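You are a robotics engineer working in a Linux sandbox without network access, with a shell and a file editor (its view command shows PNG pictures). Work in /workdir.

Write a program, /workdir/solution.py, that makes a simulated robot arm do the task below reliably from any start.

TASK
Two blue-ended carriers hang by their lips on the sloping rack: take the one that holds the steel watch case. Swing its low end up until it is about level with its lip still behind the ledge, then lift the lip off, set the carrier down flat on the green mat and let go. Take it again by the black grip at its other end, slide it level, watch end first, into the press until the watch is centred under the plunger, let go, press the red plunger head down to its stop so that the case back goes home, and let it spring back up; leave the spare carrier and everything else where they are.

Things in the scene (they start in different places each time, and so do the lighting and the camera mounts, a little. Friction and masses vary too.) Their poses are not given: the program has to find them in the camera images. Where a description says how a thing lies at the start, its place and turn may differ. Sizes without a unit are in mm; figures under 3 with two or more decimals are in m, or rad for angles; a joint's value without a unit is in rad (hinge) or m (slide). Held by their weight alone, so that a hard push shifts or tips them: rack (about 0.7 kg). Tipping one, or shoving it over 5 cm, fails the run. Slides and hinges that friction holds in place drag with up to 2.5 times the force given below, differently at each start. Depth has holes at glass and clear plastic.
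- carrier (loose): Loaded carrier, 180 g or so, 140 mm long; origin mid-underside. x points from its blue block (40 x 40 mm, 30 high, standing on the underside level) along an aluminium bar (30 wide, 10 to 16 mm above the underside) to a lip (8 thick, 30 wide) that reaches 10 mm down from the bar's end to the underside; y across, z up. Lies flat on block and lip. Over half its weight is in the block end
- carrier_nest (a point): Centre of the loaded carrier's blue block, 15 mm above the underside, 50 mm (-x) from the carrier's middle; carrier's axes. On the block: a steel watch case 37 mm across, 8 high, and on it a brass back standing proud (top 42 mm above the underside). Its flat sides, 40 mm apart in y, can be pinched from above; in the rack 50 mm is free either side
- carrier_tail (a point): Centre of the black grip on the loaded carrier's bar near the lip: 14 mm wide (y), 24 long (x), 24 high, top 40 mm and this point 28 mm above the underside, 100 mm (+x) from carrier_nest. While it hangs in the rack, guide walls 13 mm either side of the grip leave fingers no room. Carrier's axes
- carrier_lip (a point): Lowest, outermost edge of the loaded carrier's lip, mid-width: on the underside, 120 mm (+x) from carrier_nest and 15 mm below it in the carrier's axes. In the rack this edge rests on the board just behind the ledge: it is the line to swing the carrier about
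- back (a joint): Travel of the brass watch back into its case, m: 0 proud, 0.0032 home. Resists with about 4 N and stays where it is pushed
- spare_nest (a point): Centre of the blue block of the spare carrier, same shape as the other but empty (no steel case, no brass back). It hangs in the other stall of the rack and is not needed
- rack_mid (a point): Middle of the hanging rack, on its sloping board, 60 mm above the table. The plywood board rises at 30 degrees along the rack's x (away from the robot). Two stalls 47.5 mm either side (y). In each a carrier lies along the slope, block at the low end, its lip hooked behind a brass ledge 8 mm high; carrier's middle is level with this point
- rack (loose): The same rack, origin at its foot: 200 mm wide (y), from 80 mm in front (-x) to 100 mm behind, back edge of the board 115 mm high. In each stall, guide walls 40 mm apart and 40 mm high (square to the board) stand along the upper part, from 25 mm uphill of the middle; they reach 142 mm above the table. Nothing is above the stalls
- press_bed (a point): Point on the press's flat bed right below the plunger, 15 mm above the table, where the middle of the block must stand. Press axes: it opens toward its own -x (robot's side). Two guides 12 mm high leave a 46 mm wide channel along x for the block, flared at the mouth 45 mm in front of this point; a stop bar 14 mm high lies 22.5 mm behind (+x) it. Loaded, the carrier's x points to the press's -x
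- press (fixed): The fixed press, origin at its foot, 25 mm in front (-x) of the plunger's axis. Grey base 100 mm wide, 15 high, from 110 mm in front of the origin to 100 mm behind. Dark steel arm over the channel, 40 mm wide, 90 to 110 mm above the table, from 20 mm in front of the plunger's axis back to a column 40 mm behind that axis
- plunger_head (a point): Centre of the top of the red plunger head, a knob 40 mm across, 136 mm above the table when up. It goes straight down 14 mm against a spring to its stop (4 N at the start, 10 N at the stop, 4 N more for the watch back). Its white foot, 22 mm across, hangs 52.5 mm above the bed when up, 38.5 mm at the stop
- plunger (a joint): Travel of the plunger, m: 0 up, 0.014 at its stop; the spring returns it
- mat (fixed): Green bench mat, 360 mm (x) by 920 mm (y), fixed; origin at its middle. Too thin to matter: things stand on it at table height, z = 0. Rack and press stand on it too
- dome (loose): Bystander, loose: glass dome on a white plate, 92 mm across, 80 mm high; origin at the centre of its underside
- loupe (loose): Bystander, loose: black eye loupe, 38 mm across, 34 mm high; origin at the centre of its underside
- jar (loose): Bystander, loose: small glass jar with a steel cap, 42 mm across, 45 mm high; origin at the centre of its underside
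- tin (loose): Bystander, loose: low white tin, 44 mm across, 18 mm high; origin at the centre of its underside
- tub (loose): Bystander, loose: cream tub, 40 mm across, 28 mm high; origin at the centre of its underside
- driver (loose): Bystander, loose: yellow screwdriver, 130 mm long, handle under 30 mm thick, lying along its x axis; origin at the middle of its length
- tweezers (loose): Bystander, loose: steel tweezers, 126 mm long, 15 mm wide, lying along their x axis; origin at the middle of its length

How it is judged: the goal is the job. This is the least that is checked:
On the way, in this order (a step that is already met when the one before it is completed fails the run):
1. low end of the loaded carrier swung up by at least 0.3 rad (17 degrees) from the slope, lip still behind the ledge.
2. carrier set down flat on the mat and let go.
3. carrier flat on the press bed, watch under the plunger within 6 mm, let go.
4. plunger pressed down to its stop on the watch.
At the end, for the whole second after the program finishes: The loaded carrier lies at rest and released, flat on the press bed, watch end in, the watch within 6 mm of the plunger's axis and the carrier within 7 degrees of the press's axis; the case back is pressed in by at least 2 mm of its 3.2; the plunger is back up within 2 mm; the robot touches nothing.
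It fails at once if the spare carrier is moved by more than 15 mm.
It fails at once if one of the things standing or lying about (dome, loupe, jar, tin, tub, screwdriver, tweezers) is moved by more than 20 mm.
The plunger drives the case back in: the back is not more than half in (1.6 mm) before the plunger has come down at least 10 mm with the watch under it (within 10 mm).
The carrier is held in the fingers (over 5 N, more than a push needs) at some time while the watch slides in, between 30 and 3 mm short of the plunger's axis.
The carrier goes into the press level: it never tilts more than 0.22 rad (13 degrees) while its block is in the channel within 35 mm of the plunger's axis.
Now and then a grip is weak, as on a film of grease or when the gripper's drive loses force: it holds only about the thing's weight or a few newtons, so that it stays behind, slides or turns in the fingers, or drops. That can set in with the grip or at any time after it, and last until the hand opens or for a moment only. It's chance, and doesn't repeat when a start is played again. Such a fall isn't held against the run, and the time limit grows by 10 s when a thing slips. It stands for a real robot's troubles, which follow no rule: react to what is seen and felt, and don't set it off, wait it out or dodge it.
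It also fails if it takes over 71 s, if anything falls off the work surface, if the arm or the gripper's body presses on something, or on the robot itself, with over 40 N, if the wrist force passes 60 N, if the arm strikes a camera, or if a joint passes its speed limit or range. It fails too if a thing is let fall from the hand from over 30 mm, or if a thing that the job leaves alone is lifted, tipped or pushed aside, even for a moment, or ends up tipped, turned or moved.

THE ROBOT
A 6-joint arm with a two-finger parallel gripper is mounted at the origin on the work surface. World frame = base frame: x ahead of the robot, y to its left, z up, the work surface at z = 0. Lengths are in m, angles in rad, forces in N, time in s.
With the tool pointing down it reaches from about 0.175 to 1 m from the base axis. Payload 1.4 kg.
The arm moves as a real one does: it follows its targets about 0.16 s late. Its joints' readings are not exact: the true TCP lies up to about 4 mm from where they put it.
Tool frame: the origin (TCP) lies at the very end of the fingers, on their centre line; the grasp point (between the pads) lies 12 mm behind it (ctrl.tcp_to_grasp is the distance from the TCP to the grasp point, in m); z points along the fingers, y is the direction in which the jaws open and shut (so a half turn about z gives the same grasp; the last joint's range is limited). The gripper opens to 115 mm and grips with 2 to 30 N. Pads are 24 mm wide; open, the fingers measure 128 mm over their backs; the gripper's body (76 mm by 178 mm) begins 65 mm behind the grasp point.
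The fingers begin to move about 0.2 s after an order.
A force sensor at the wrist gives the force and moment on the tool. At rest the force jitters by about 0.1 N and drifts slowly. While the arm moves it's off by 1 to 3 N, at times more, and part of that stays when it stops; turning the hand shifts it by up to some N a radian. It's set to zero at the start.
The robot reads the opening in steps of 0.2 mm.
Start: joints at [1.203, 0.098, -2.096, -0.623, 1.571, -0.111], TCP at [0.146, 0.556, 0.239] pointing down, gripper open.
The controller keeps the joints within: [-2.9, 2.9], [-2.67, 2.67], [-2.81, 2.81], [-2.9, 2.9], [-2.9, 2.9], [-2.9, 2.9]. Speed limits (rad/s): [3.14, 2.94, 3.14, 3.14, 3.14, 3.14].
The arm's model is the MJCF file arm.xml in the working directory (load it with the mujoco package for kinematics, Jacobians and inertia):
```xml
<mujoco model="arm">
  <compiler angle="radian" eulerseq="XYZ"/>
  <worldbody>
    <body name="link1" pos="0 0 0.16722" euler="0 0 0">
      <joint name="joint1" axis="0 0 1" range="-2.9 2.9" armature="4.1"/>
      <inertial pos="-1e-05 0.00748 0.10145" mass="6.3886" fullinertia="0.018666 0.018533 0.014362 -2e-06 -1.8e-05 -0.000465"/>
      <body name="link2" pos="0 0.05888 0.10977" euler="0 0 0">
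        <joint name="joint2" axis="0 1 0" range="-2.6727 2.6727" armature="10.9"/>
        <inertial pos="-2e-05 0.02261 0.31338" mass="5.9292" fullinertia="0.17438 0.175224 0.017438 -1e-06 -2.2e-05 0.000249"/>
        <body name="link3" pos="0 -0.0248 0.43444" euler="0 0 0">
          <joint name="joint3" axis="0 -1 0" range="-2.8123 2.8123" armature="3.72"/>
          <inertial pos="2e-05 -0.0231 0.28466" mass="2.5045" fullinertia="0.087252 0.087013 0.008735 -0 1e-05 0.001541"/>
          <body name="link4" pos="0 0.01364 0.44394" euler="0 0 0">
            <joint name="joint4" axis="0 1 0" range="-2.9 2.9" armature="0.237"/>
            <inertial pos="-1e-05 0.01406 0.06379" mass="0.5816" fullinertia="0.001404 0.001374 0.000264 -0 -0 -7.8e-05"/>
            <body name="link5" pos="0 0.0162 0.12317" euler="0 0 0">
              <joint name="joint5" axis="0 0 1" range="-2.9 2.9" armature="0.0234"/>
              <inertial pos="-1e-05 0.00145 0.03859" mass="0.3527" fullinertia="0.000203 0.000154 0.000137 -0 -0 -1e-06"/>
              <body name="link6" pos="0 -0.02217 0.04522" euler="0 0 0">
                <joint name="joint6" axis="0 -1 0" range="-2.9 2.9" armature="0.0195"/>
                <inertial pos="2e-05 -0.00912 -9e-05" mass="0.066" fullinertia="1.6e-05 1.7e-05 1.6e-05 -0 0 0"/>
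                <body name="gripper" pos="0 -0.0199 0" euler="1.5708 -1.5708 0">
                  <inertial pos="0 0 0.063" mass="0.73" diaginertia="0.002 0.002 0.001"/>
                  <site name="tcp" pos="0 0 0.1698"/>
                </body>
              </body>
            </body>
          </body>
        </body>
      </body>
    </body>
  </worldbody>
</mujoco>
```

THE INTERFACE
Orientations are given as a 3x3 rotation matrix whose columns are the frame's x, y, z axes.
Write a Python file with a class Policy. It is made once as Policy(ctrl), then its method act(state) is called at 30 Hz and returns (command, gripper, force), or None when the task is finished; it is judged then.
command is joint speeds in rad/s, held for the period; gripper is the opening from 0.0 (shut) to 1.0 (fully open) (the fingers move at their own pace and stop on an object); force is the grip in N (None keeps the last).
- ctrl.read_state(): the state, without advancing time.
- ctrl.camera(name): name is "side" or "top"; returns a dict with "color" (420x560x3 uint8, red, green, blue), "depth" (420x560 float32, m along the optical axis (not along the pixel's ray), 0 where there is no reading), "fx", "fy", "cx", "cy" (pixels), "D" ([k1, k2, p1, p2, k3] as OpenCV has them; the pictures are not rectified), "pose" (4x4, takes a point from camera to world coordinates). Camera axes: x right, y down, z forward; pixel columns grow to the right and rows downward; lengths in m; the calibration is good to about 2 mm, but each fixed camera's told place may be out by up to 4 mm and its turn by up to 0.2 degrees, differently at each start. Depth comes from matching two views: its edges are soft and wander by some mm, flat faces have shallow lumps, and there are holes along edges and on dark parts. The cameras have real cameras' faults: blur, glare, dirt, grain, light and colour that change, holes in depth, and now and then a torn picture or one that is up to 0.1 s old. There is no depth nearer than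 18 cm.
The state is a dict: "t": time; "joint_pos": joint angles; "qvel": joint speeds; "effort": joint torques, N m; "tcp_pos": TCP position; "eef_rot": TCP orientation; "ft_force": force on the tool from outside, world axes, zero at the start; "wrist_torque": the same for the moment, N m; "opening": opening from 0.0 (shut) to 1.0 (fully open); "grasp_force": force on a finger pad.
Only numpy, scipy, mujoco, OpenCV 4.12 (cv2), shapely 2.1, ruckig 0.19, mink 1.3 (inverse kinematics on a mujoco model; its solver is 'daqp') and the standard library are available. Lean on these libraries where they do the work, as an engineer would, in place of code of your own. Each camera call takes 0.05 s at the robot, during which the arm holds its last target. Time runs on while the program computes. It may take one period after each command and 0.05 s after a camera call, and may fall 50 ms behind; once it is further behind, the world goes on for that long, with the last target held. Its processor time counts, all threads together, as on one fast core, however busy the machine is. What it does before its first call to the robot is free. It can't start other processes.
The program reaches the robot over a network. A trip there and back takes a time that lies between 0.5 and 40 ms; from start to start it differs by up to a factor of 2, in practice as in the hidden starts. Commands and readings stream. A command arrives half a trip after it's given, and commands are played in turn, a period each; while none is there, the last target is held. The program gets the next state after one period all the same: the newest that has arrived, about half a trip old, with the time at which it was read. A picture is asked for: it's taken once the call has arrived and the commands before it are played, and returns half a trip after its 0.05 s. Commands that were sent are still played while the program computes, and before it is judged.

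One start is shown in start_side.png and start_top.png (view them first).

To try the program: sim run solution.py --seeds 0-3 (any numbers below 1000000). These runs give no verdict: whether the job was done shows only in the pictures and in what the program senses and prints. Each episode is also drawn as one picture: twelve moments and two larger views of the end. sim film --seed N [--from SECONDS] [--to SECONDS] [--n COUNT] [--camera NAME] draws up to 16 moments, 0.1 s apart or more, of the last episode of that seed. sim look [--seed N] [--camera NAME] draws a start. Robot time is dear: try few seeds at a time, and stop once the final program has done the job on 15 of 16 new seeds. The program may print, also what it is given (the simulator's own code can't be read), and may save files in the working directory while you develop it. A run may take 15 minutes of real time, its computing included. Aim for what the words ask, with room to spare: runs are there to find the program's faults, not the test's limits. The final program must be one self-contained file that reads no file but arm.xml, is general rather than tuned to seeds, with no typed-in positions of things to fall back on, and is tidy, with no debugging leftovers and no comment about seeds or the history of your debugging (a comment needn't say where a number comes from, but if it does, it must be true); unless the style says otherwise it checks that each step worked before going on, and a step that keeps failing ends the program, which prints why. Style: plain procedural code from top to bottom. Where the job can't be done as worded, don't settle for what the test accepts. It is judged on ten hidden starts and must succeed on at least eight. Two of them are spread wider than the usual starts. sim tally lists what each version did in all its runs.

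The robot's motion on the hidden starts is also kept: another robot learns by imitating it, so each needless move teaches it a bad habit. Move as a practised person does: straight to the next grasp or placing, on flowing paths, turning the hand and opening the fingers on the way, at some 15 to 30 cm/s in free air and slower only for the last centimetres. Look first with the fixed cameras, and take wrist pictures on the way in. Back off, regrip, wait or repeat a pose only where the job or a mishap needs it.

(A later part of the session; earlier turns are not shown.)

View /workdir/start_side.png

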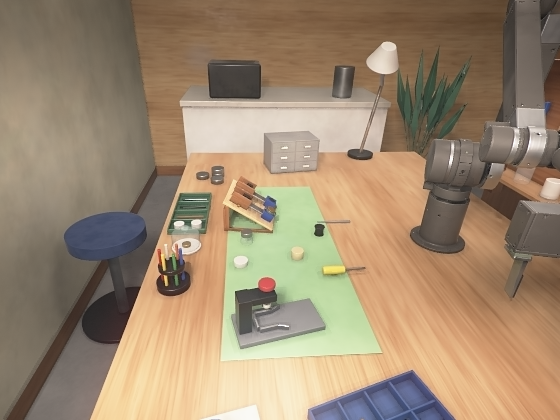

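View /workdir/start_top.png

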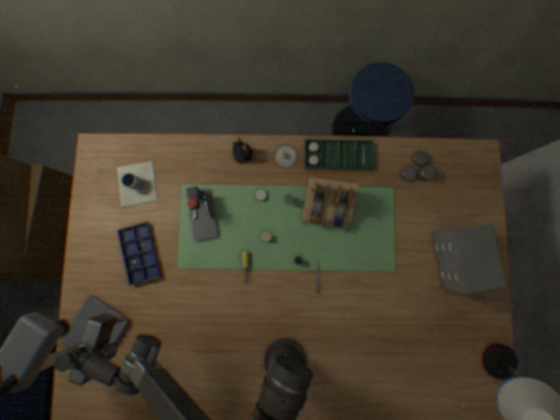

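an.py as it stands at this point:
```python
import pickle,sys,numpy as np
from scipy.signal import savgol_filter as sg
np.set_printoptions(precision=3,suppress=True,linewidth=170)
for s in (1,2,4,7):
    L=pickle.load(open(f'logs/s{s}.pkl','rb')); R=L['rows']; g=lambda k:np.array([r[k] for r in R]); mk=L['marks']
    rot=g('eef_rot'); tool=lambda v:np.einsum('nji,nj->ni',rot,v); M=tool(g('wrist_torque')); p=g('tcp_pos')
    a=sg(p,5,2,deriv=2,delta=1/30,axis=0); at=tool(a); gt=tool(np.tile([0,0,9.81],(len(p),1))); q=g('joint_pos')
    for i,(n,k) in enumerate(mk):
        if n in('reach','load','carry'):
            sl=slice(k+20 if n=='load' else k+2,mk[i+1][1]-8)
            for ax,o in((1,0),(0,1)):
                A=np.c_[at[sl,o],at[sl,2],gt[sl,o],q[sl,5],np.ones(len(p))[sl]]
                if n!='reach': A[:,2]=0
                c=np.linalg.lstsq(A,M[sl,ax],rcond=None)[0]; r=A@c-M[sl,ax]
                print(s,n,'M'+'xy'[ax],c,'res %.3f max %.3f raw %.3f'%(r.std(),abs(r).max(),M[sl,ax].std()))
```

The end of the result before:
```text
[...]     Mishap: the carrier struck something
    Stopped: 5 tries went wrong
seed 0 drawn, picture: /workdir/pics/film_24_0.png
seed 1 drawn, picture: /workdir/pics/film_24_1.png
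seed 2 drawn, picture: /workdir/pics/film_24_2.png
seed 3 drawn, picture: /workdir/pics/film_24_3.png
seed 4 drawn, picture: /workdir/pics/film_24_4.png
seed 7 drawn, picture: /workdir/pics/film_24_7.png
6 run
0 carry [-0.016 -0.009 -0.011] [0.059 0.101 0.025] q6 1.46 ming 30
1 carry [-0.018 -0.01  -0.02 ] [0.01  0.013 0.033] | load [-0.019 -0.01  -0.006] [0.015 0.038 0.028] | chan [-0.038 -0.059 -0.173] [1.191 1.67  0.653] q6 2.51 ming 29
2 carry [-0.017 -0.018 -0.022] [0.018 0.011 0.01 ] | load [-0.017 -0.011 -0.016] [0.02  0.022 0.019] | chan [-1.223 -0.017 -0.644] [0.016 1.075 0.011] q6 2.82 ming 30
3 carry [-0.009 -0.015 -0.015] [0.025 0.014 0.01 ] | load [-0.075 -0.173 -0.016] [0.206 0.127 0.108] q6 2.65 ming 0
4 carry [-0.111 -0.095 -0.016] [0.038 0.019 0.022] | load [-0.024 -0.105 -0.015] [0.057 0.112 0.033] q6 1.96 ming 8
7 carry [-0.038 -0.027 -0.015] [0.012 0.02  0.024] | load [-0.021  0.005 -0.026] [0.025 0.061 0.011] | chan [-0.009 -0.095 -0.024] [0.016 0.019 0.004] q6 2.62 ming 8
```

```bash
cd /workdir; python plot.py 7 13 27; cp pics/plot.png pics/plot1.png; python plot.py 3 11 36;  cp pics/plot.png pics/plot2.png; python plot.py 4 6 32
```

View /workdir/pics/plot1.png

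View /workdir/pics/plot2.png

View /workdir/pics/plot.png

View /workdir/pics/film_24_0.png

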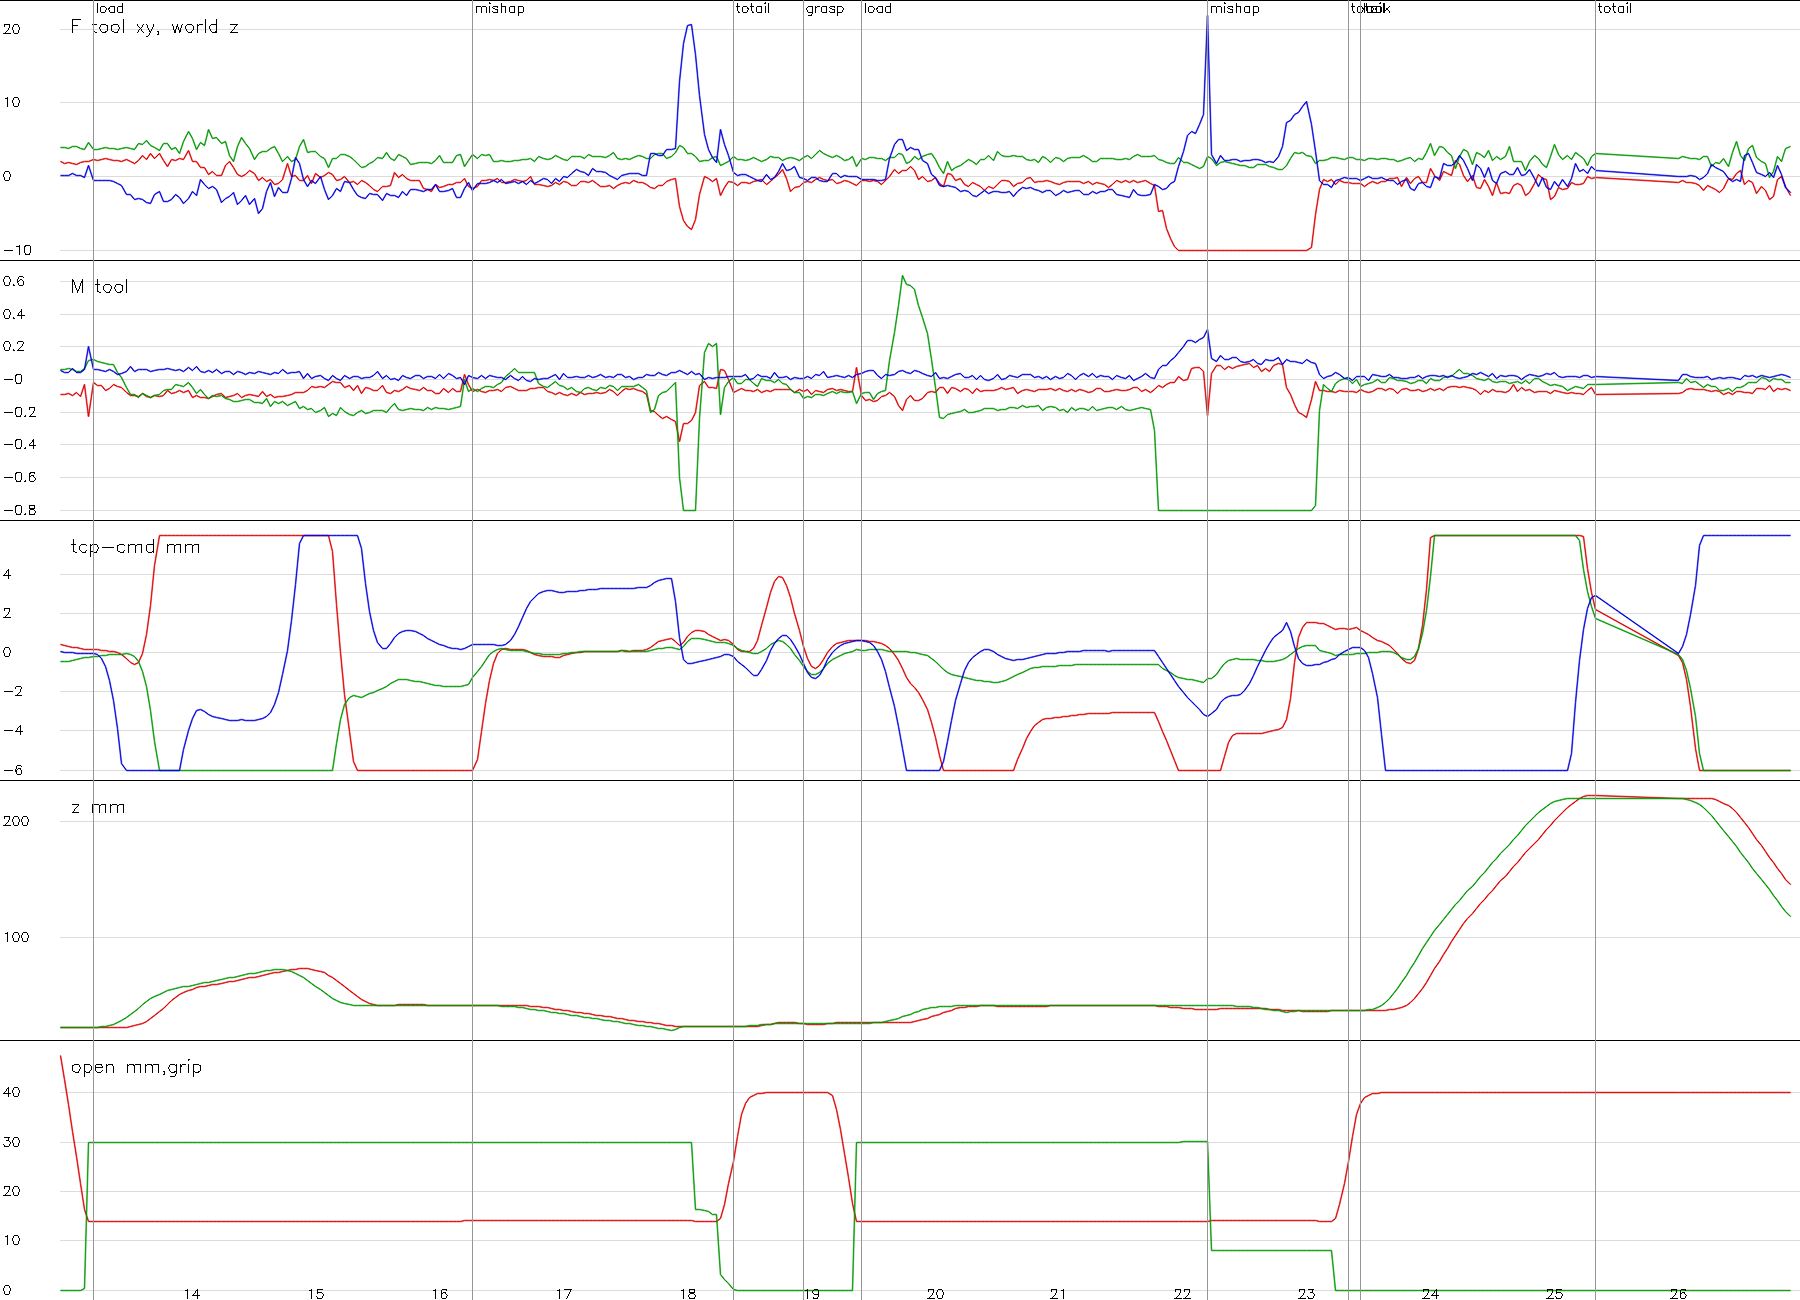

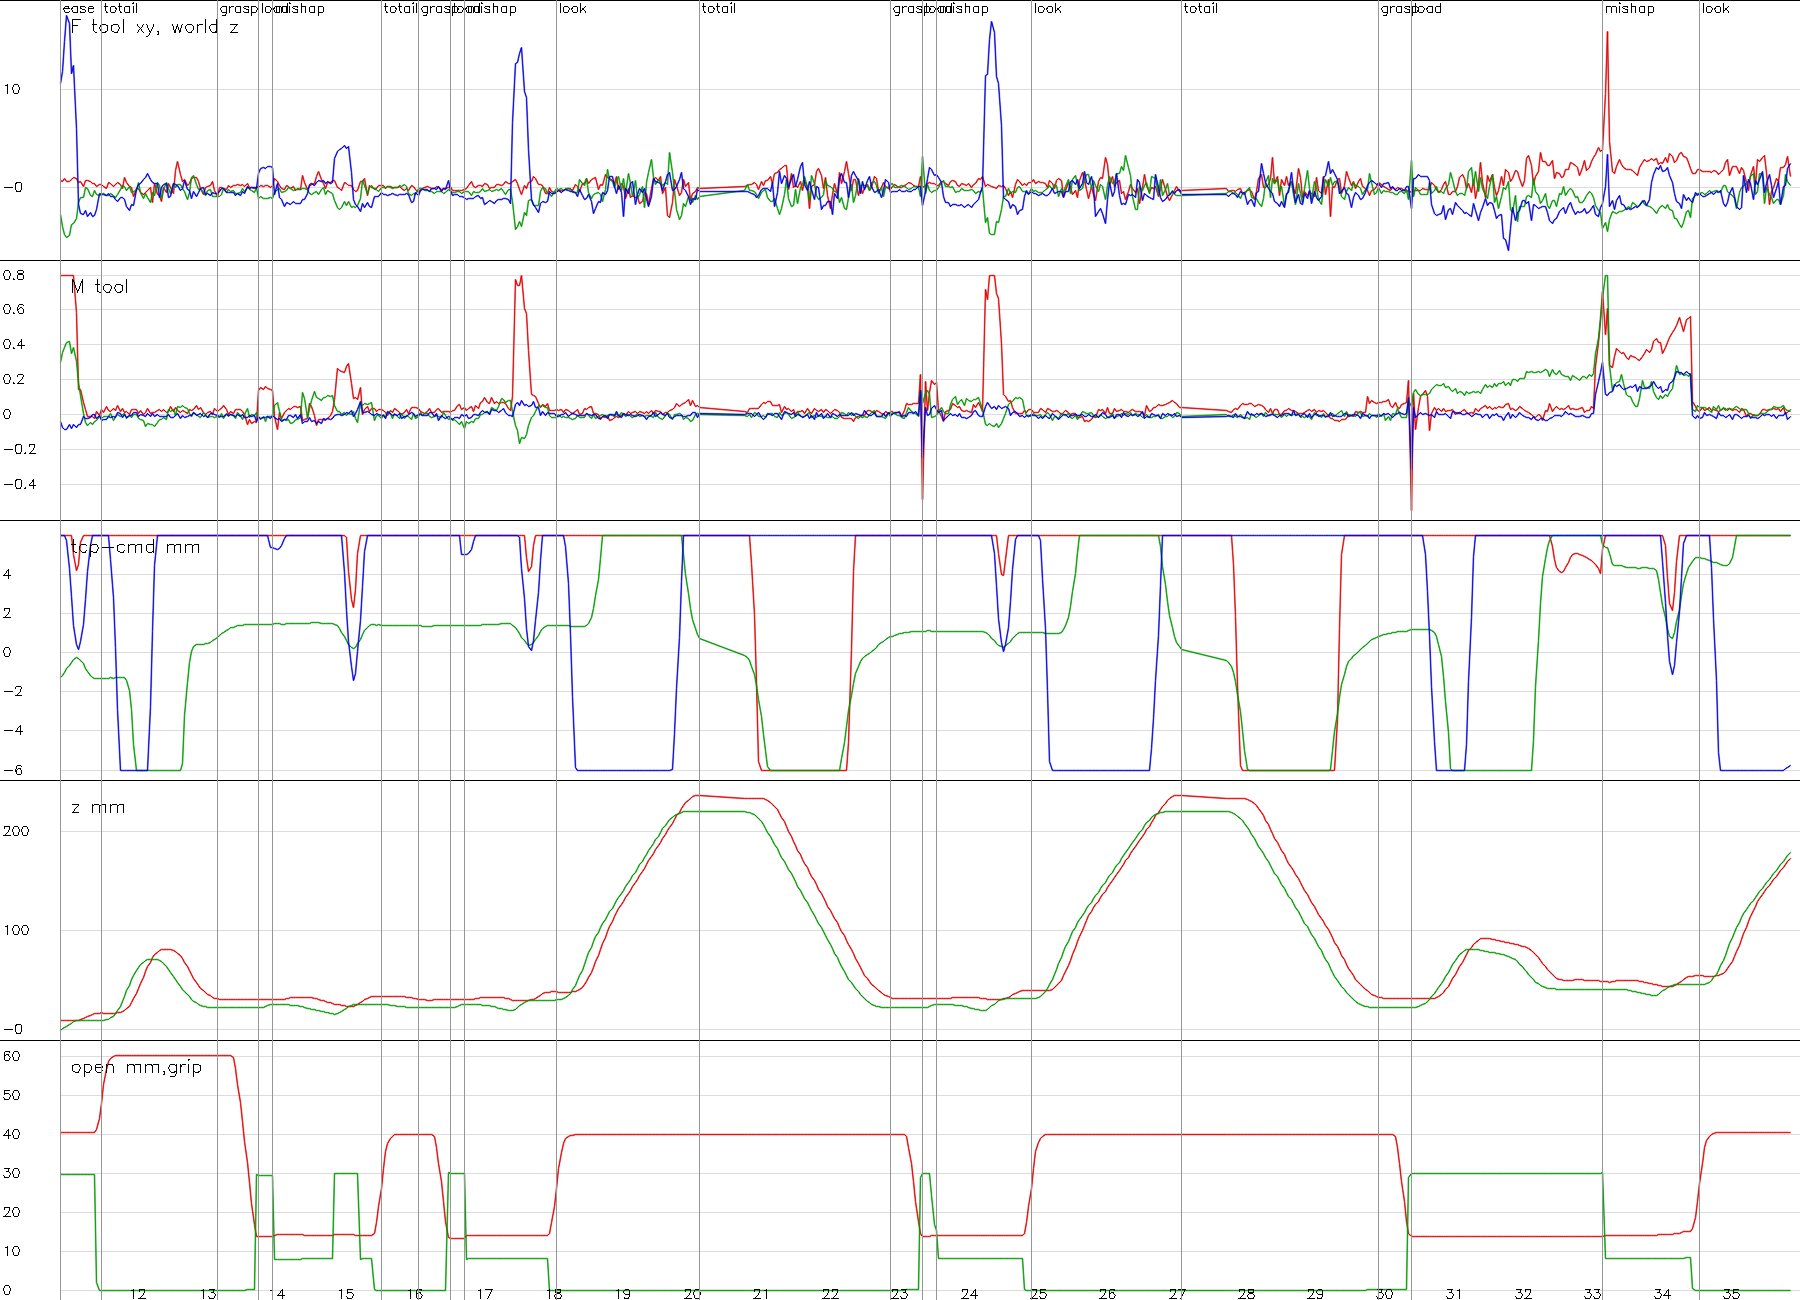

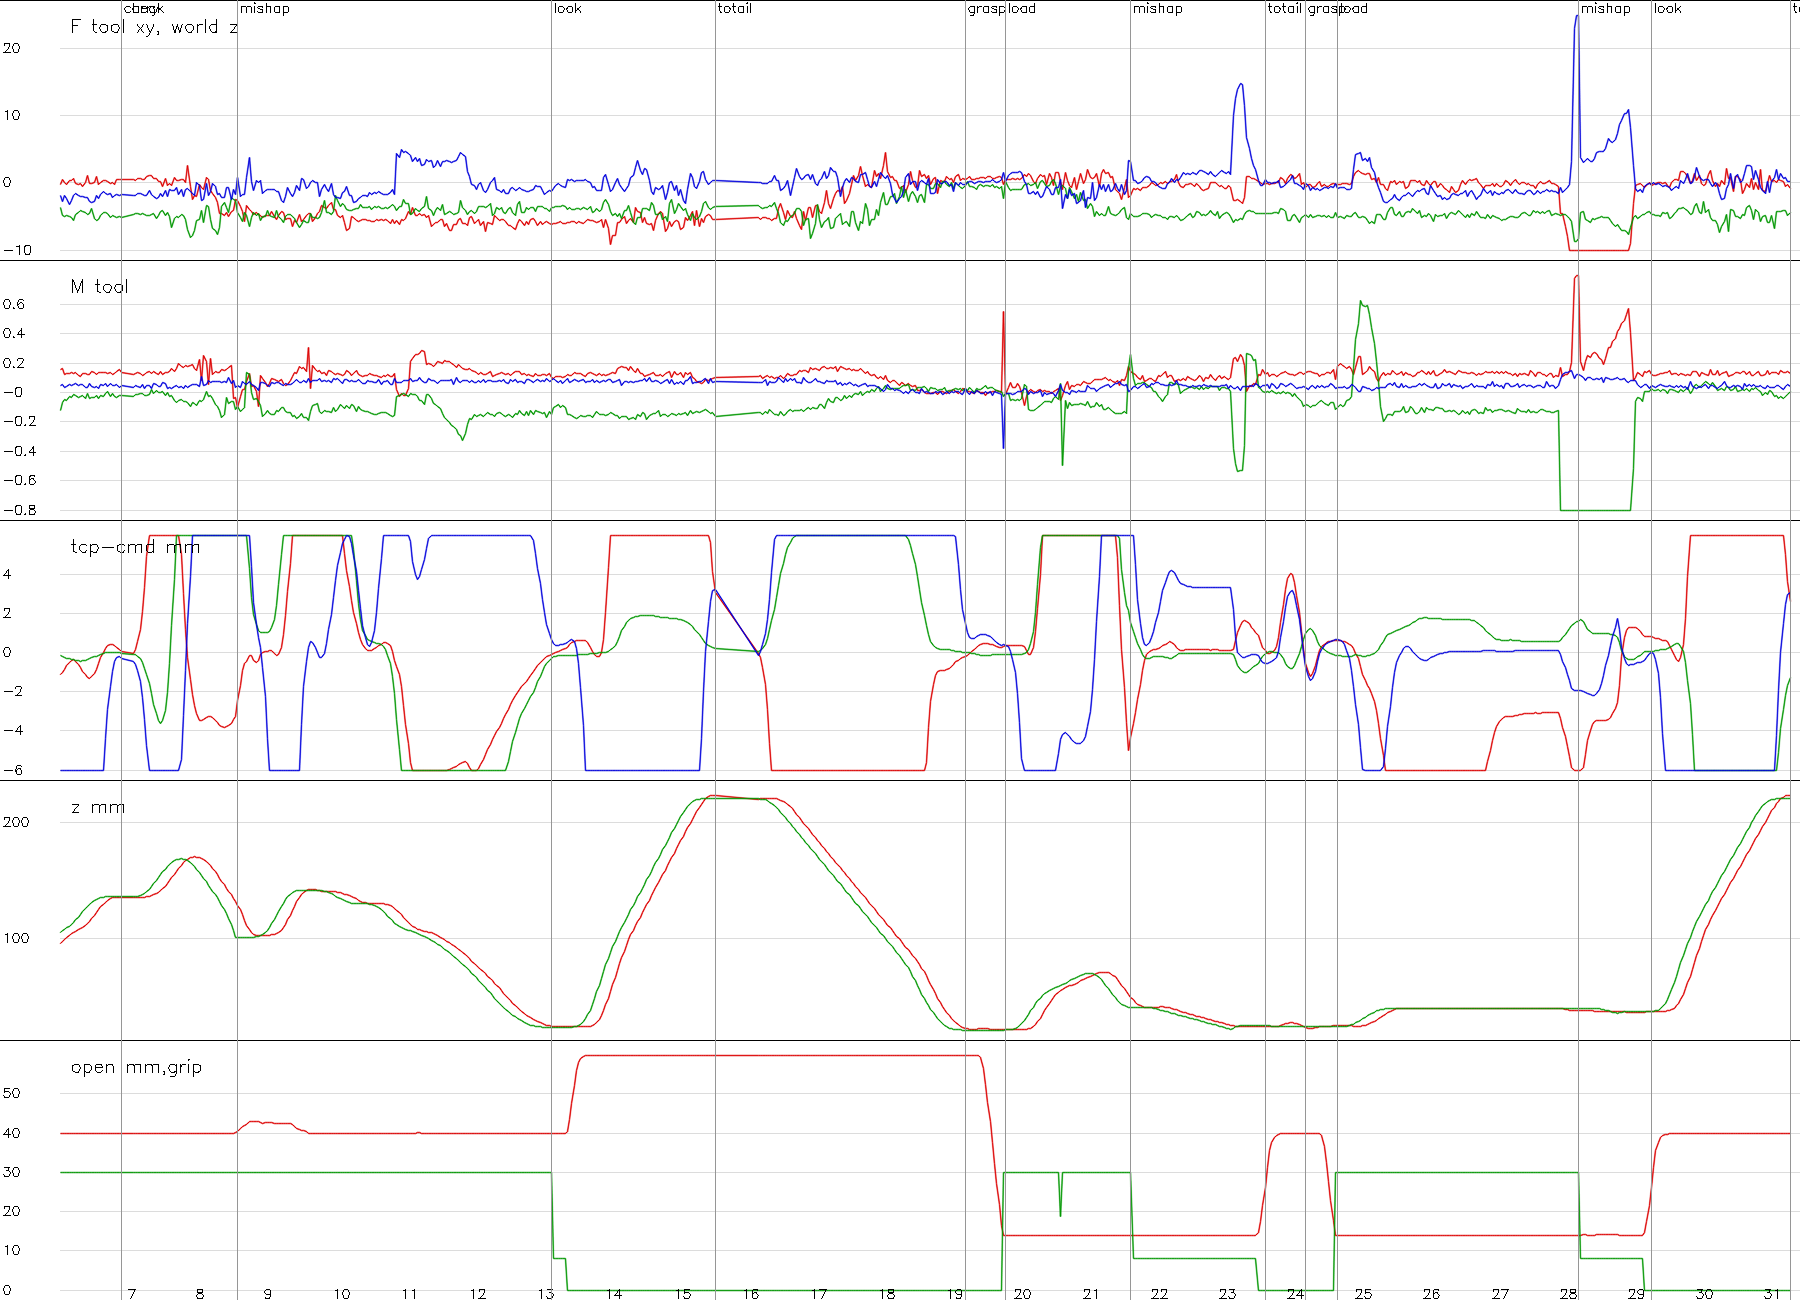

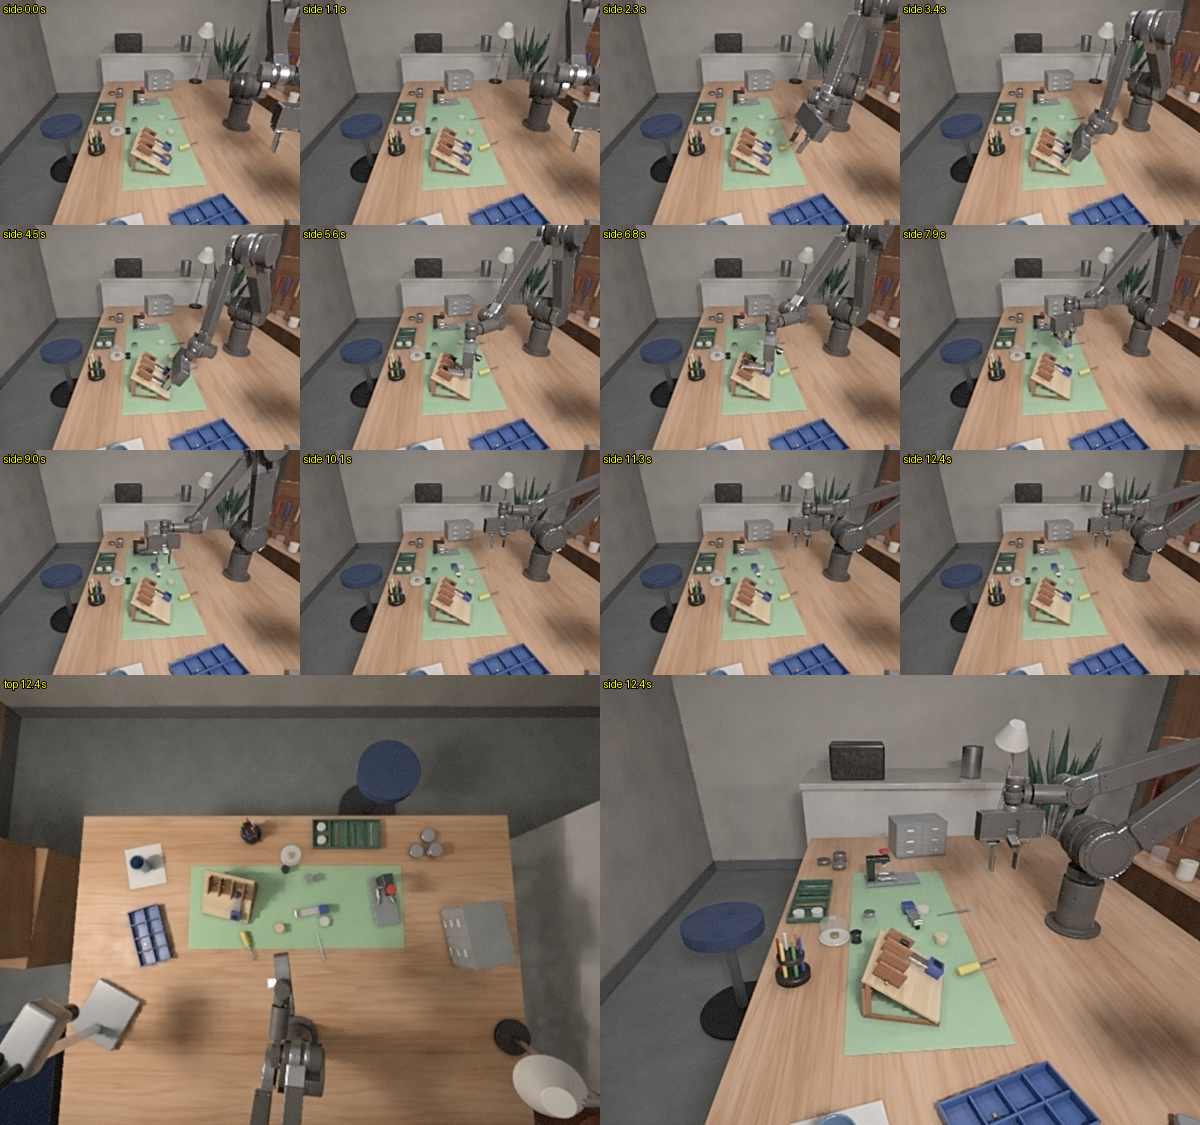

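```bash
cd /workdir; python plot.py 3 0 13; cat > an.py <<'E'
import pickle,sys,numpy as np
np.set_printoptions(precision=4,suppress=True,linewidth=170)
L=pickle.load(open('logs/s3.pkl','rb')); R=L['rows']; g=lambda k:np.array([r[k] for r in R])
t=g('t'); print([(round(t[i],2),round(d,3)) for i,d in enumerate(np.diff(t)) if abs(d-1/30)>.002][:20]); print(L['marks'][:8])
q=g('q'); m=g('joint_pos')
for k in list(range(0,30,3))+list(range(30,380,10)): print(k,round(t[k],2),m[k]-q[max(k-6,0)],(q[k]-q[k-1])*30)
E
python an.py
```

View /workdir/pics/plot.png

```text
[(np.float64(0.0), np.float64(0.708)), (np.float64(7.68), np.float64(0.167)), (np.float64(20.24), np.float64(0.65)), (np.float64(27.19), np.float64(0.65)), (np.float64(36.84), np.float64(0.658))]
[('reach', 0), ('grasp', 125), ('swing', 140), ('check', 210), ('carry', 210), ('ease', 306), ('totail', 324), ('grasp', 374)]
0 0.0 [ 0.0001  0.0001  0.0004  0.0007  0.     -0.    ] [ 27.4615 -14.4055  -2.0771  12.3273  -0.0001  76.2012]
3 0.78 [ 0.      0.0001  0.0004  0.0007 -0.     -0.    ] [-0.0481 -0.0491 -0.0859 -0.0668  0.0033  0.0248]
6 0.88 [-0.0001 -0.0003  0.0003  0.      0.      0.    ] [-0.1725 -0.17   -0.2975 -0.2323  0.0104  0.0822]
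9 0.98 [-0.0013 -0.0013 -0.0012 -0.0038  0.0001  0.0013] [-0.3238 -0.2953 -0.5177 -0.4094  0.0147  0.1298]
12 1.08 [-0.0028 -0.0018 -0.0033 -0.0064  0.0002  0.0019] [-0.4241 -0.3447 -0.6069 -0.4886  0.013   0.1246]
15 1.18 [-0.0024 -0.0009 -0.0027 -0.005  -0.0001  0.0008] [-0.4623 -0.3291 -0.582  -0.4767  0.0106  0.0798]
18 1.27 [-0.0006  0.0003 -0.0001 -0.0013 -0.0003 -0.0011] [-0.4916 -0.3063 -0.5442 -0.4523  0.0116  0.0287]
21 1.38 [ 0.0005  0.0002  0.0009  0.001  -0.0003 -0.0021] [-0.5216 -0.2847 -0.5087 -0.4288  0.0161 -0.0234]
24 1.48 [ 0.0007 -0.0002  0.0011  0.0016 -0.0002 -0.0024] [-0.5524 -0.2639 -0.4753 -0.4065  0.0238 -0.0755]
27 1.58 [ 0.0008 -0.0004  0.0011  0.0017 -0.0001 -0.0016] [-0.584  -0.2435 -0.4439 -0.386   0.0343 -0.1267]
30 1.68 [ 0.0008 -0.0005  0.001   0.0017  0.     -0.0015] [-0.6162 -0.2227 -0.4141 -0.3674  0.0472 -0.1766]
40 2.01 [ 0.0012 -0.0009  0.0006  0.0013  0.0002 -0.0007] [-0.7251 -0.145  -0.3222 -0.3201  0.1027 -0.3267]
50 2.34 [ 0.0017 -0.0013  0.0004  0.0008  0.0002  0.0001] [-0.8232 -0.0402 -0.2342 -0.2968  0.165  -0.4397]
60 2.68 [ 0.0023 -0.002   0.0002  0.0005 -0.0001  0.0012] [-0.8855  0.1074 -0.1424 -0.3059  0.2164 -0.4945]
70 3.01 [ 0.003  -0.0043  0.0106 -0.0001 -0.0006  0.0023] [-0.8837  0.2996 -0.0409 -0.3605  0.241  -0.4637]
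80 3.34 [ 0.0035 -0.005   0.0258 -0.0004 -0.0011  0.0036] [-0.7979  0.5022  0.0765 -0.454   0.2335 -0.3194]
90 3.68 [ 0.0038 -0.0057  0.0208 -0.0001 -0.0015  0.0048] [-0.5486  0.6871  0.2166 -0.5783  0.1685 -0.0349]
100 4.01 [ 0.0078 -0.006   0.0205 -0.0015 -0.0046  0.0039] [ 0.1865  0.8817  0.2758 -0.6821 -0.0663  0.1964]
110 4.34 [-0.0041 -0.0084  0.0195  0.0072  0.0006 -0.0019] [ 0.089   0.3519  0.1641 -0.2198 -0.0329  0.0887]
120 4.68 [-0.0031 -0.0051  0.02    0.0026  0.0006 -0.0012] [ 0.0146  0.0549  0.0293 -0.0307 -0.0055  0.0144]
130 5.01 [-0.0007 -0.0027  0.0215  0.0002  0.0002 -0.0003] [ 0. -0.  0.  0. -0.  0.]
140 5.34 [ 0.0001 -0.001   0.022  -0.0011  0.0007 -0.0004] [-0.0001 -0.0002 -0.0001  0.0001  0.     -0.0001]
150 5.68 [ 0.0003  0.0001  0.0225 -0.002   0.0007 -0.0001] [ 0.0329 -0.2361 -0.0413  0.3013 -0.1091 -0.0083]
160 6.01 [ 0.001   0.0006  0.0243  0.0092 -0.0037  0.0009] [ 0.1507 -0.718   0.0092  1.0983 -0.3879  0.0431]
170 6.34 [-0.0005  0.0041  0.0219 -0.0009 -0.0003  0.0006] [ 0.1629 -0.5446  0.1655  1.1075 -0.3697  0.1061]
180 6.68 [-0.0007  0.0031  0.0206 -0.0038  0.0009  0.    ] [ 0.1075 -0.2232  0.1883  0.6992 -0.2248  0.1001]
190 7.01 [-0.0015  0.0003  0.0198 -0.0092  0.0027 -0.0018] [ 0.0001 -0.1973  0.0262  0.2238 -0.0002  0.0001]
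200 7.34 [-0.0004  0.0011  0.0217 -0.0016 -0.0003 -0.    ] [ 0.     -0.073   0.0139  0.0869  0.      0.    ]
210 7.68 [-0.0001  0.0008  0.0223 -0.002  -0.0003  0.    ] [-0.0006 -0.0019 -0.0007  0.0013  0.     -0.0006]
220 8.14 [ 0.0005 -0.001   0.0234  0.002  -0.0001 -0.0007] [-0.1064 -0.3651 -0.1099  0.2552  0.     -0.1064]
230 8.48 [ 0.0033 -0.0001  0.0234 -0.0005 -0.0001 -0.0045] [ 0.3757 -0.0875  0.0431  0.1306  0.     -0.6709]
240 8.81 [-0.0022 -0.0038  0.0209 -0.0064 -0.0001 -0.0022] [ 0.5472  0.5562  0.1006 -0.4556  0.     -0.9253]
250 9.14 [-0.0044 -0.0074  0.0213  0.0023 -0.0001  0.0031] [ 0.4574  0.6596  0.2241 -0.4356  0.     -0.9272]
260 9.48 [-0.0041 -0.0077  0.0211  0.0048 -0.0001  0.0033] [ 0.2592  0.505   0.2318 -0.2732  0.     -0.6417]
270 9.81 [-0.0045 -0.007   0.0197  0.0036  0.0001  0.0128] [-0.      0.1409  0.0152 -0.1257  0.      0.    ]
280 10.14 [-0.0012 -0.0037  0.0217  0.0018  0.0001  0.0004] [-0.      0.0471  0.0059 -0.0412  0.     -0.    ]
290 10.48 [-0.0002 -0.0013  0.0226 -0.0002  0.0001  0.    ] [ 0.      0.0472  0.0065 -0.0408 -0.     -0.    ]
300 10.81 [-0.     -0.0002  0.0228 -0.0004  0.0001  0.    ] [ 0.      0.0473  0.007  -0.0403  0.     -0.    ]
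310 11.14 [ 0.0001 -0.0032  0.0247 -0.0039  0.0004 -0.0002] [ 0.0005 -0.0693  0.1473  0.2166 -0.      0.0005]
320 11.48 [ 0.0001  0.0023  0.0214 -0.0063 -0.0001 -0.0003] [-0. -0. -0.  0. -0.  0.]
330 11.81 [ 0.0001 -0.0002  0.0229 -0.0004 -0.0001 -0.0002] [ 0.     -0.2224 -0.0268  0.1956  0.      0.    ]
340 12.14 [ 0.0003 -0.0008  0.0227  0.003  -0.0001  0.0007] [ 0.2065 -0.3169 -0.0482  0.2686 -0.      0.2065]
350 12.48 [ 0.0016 -0.0009  0.0235 -0.0056 -0.0001  0.0044] [ 0.3708  0.1161 -0.0102 -0.1263 -0.      0.3708]
360 12.81 [-0.0039 -0.0039  0.0227 -0.0018 -0.     -0.0069] [ 0.      0.2379  0.015  -0.2229  0.      0.    ]
370 13.14 [-0.0016  0.0002  0.0224  0.0023 -0.0001 -0.0002] [-0.      0.0264  0.0027 -0.0237  0.      0.    ]
```

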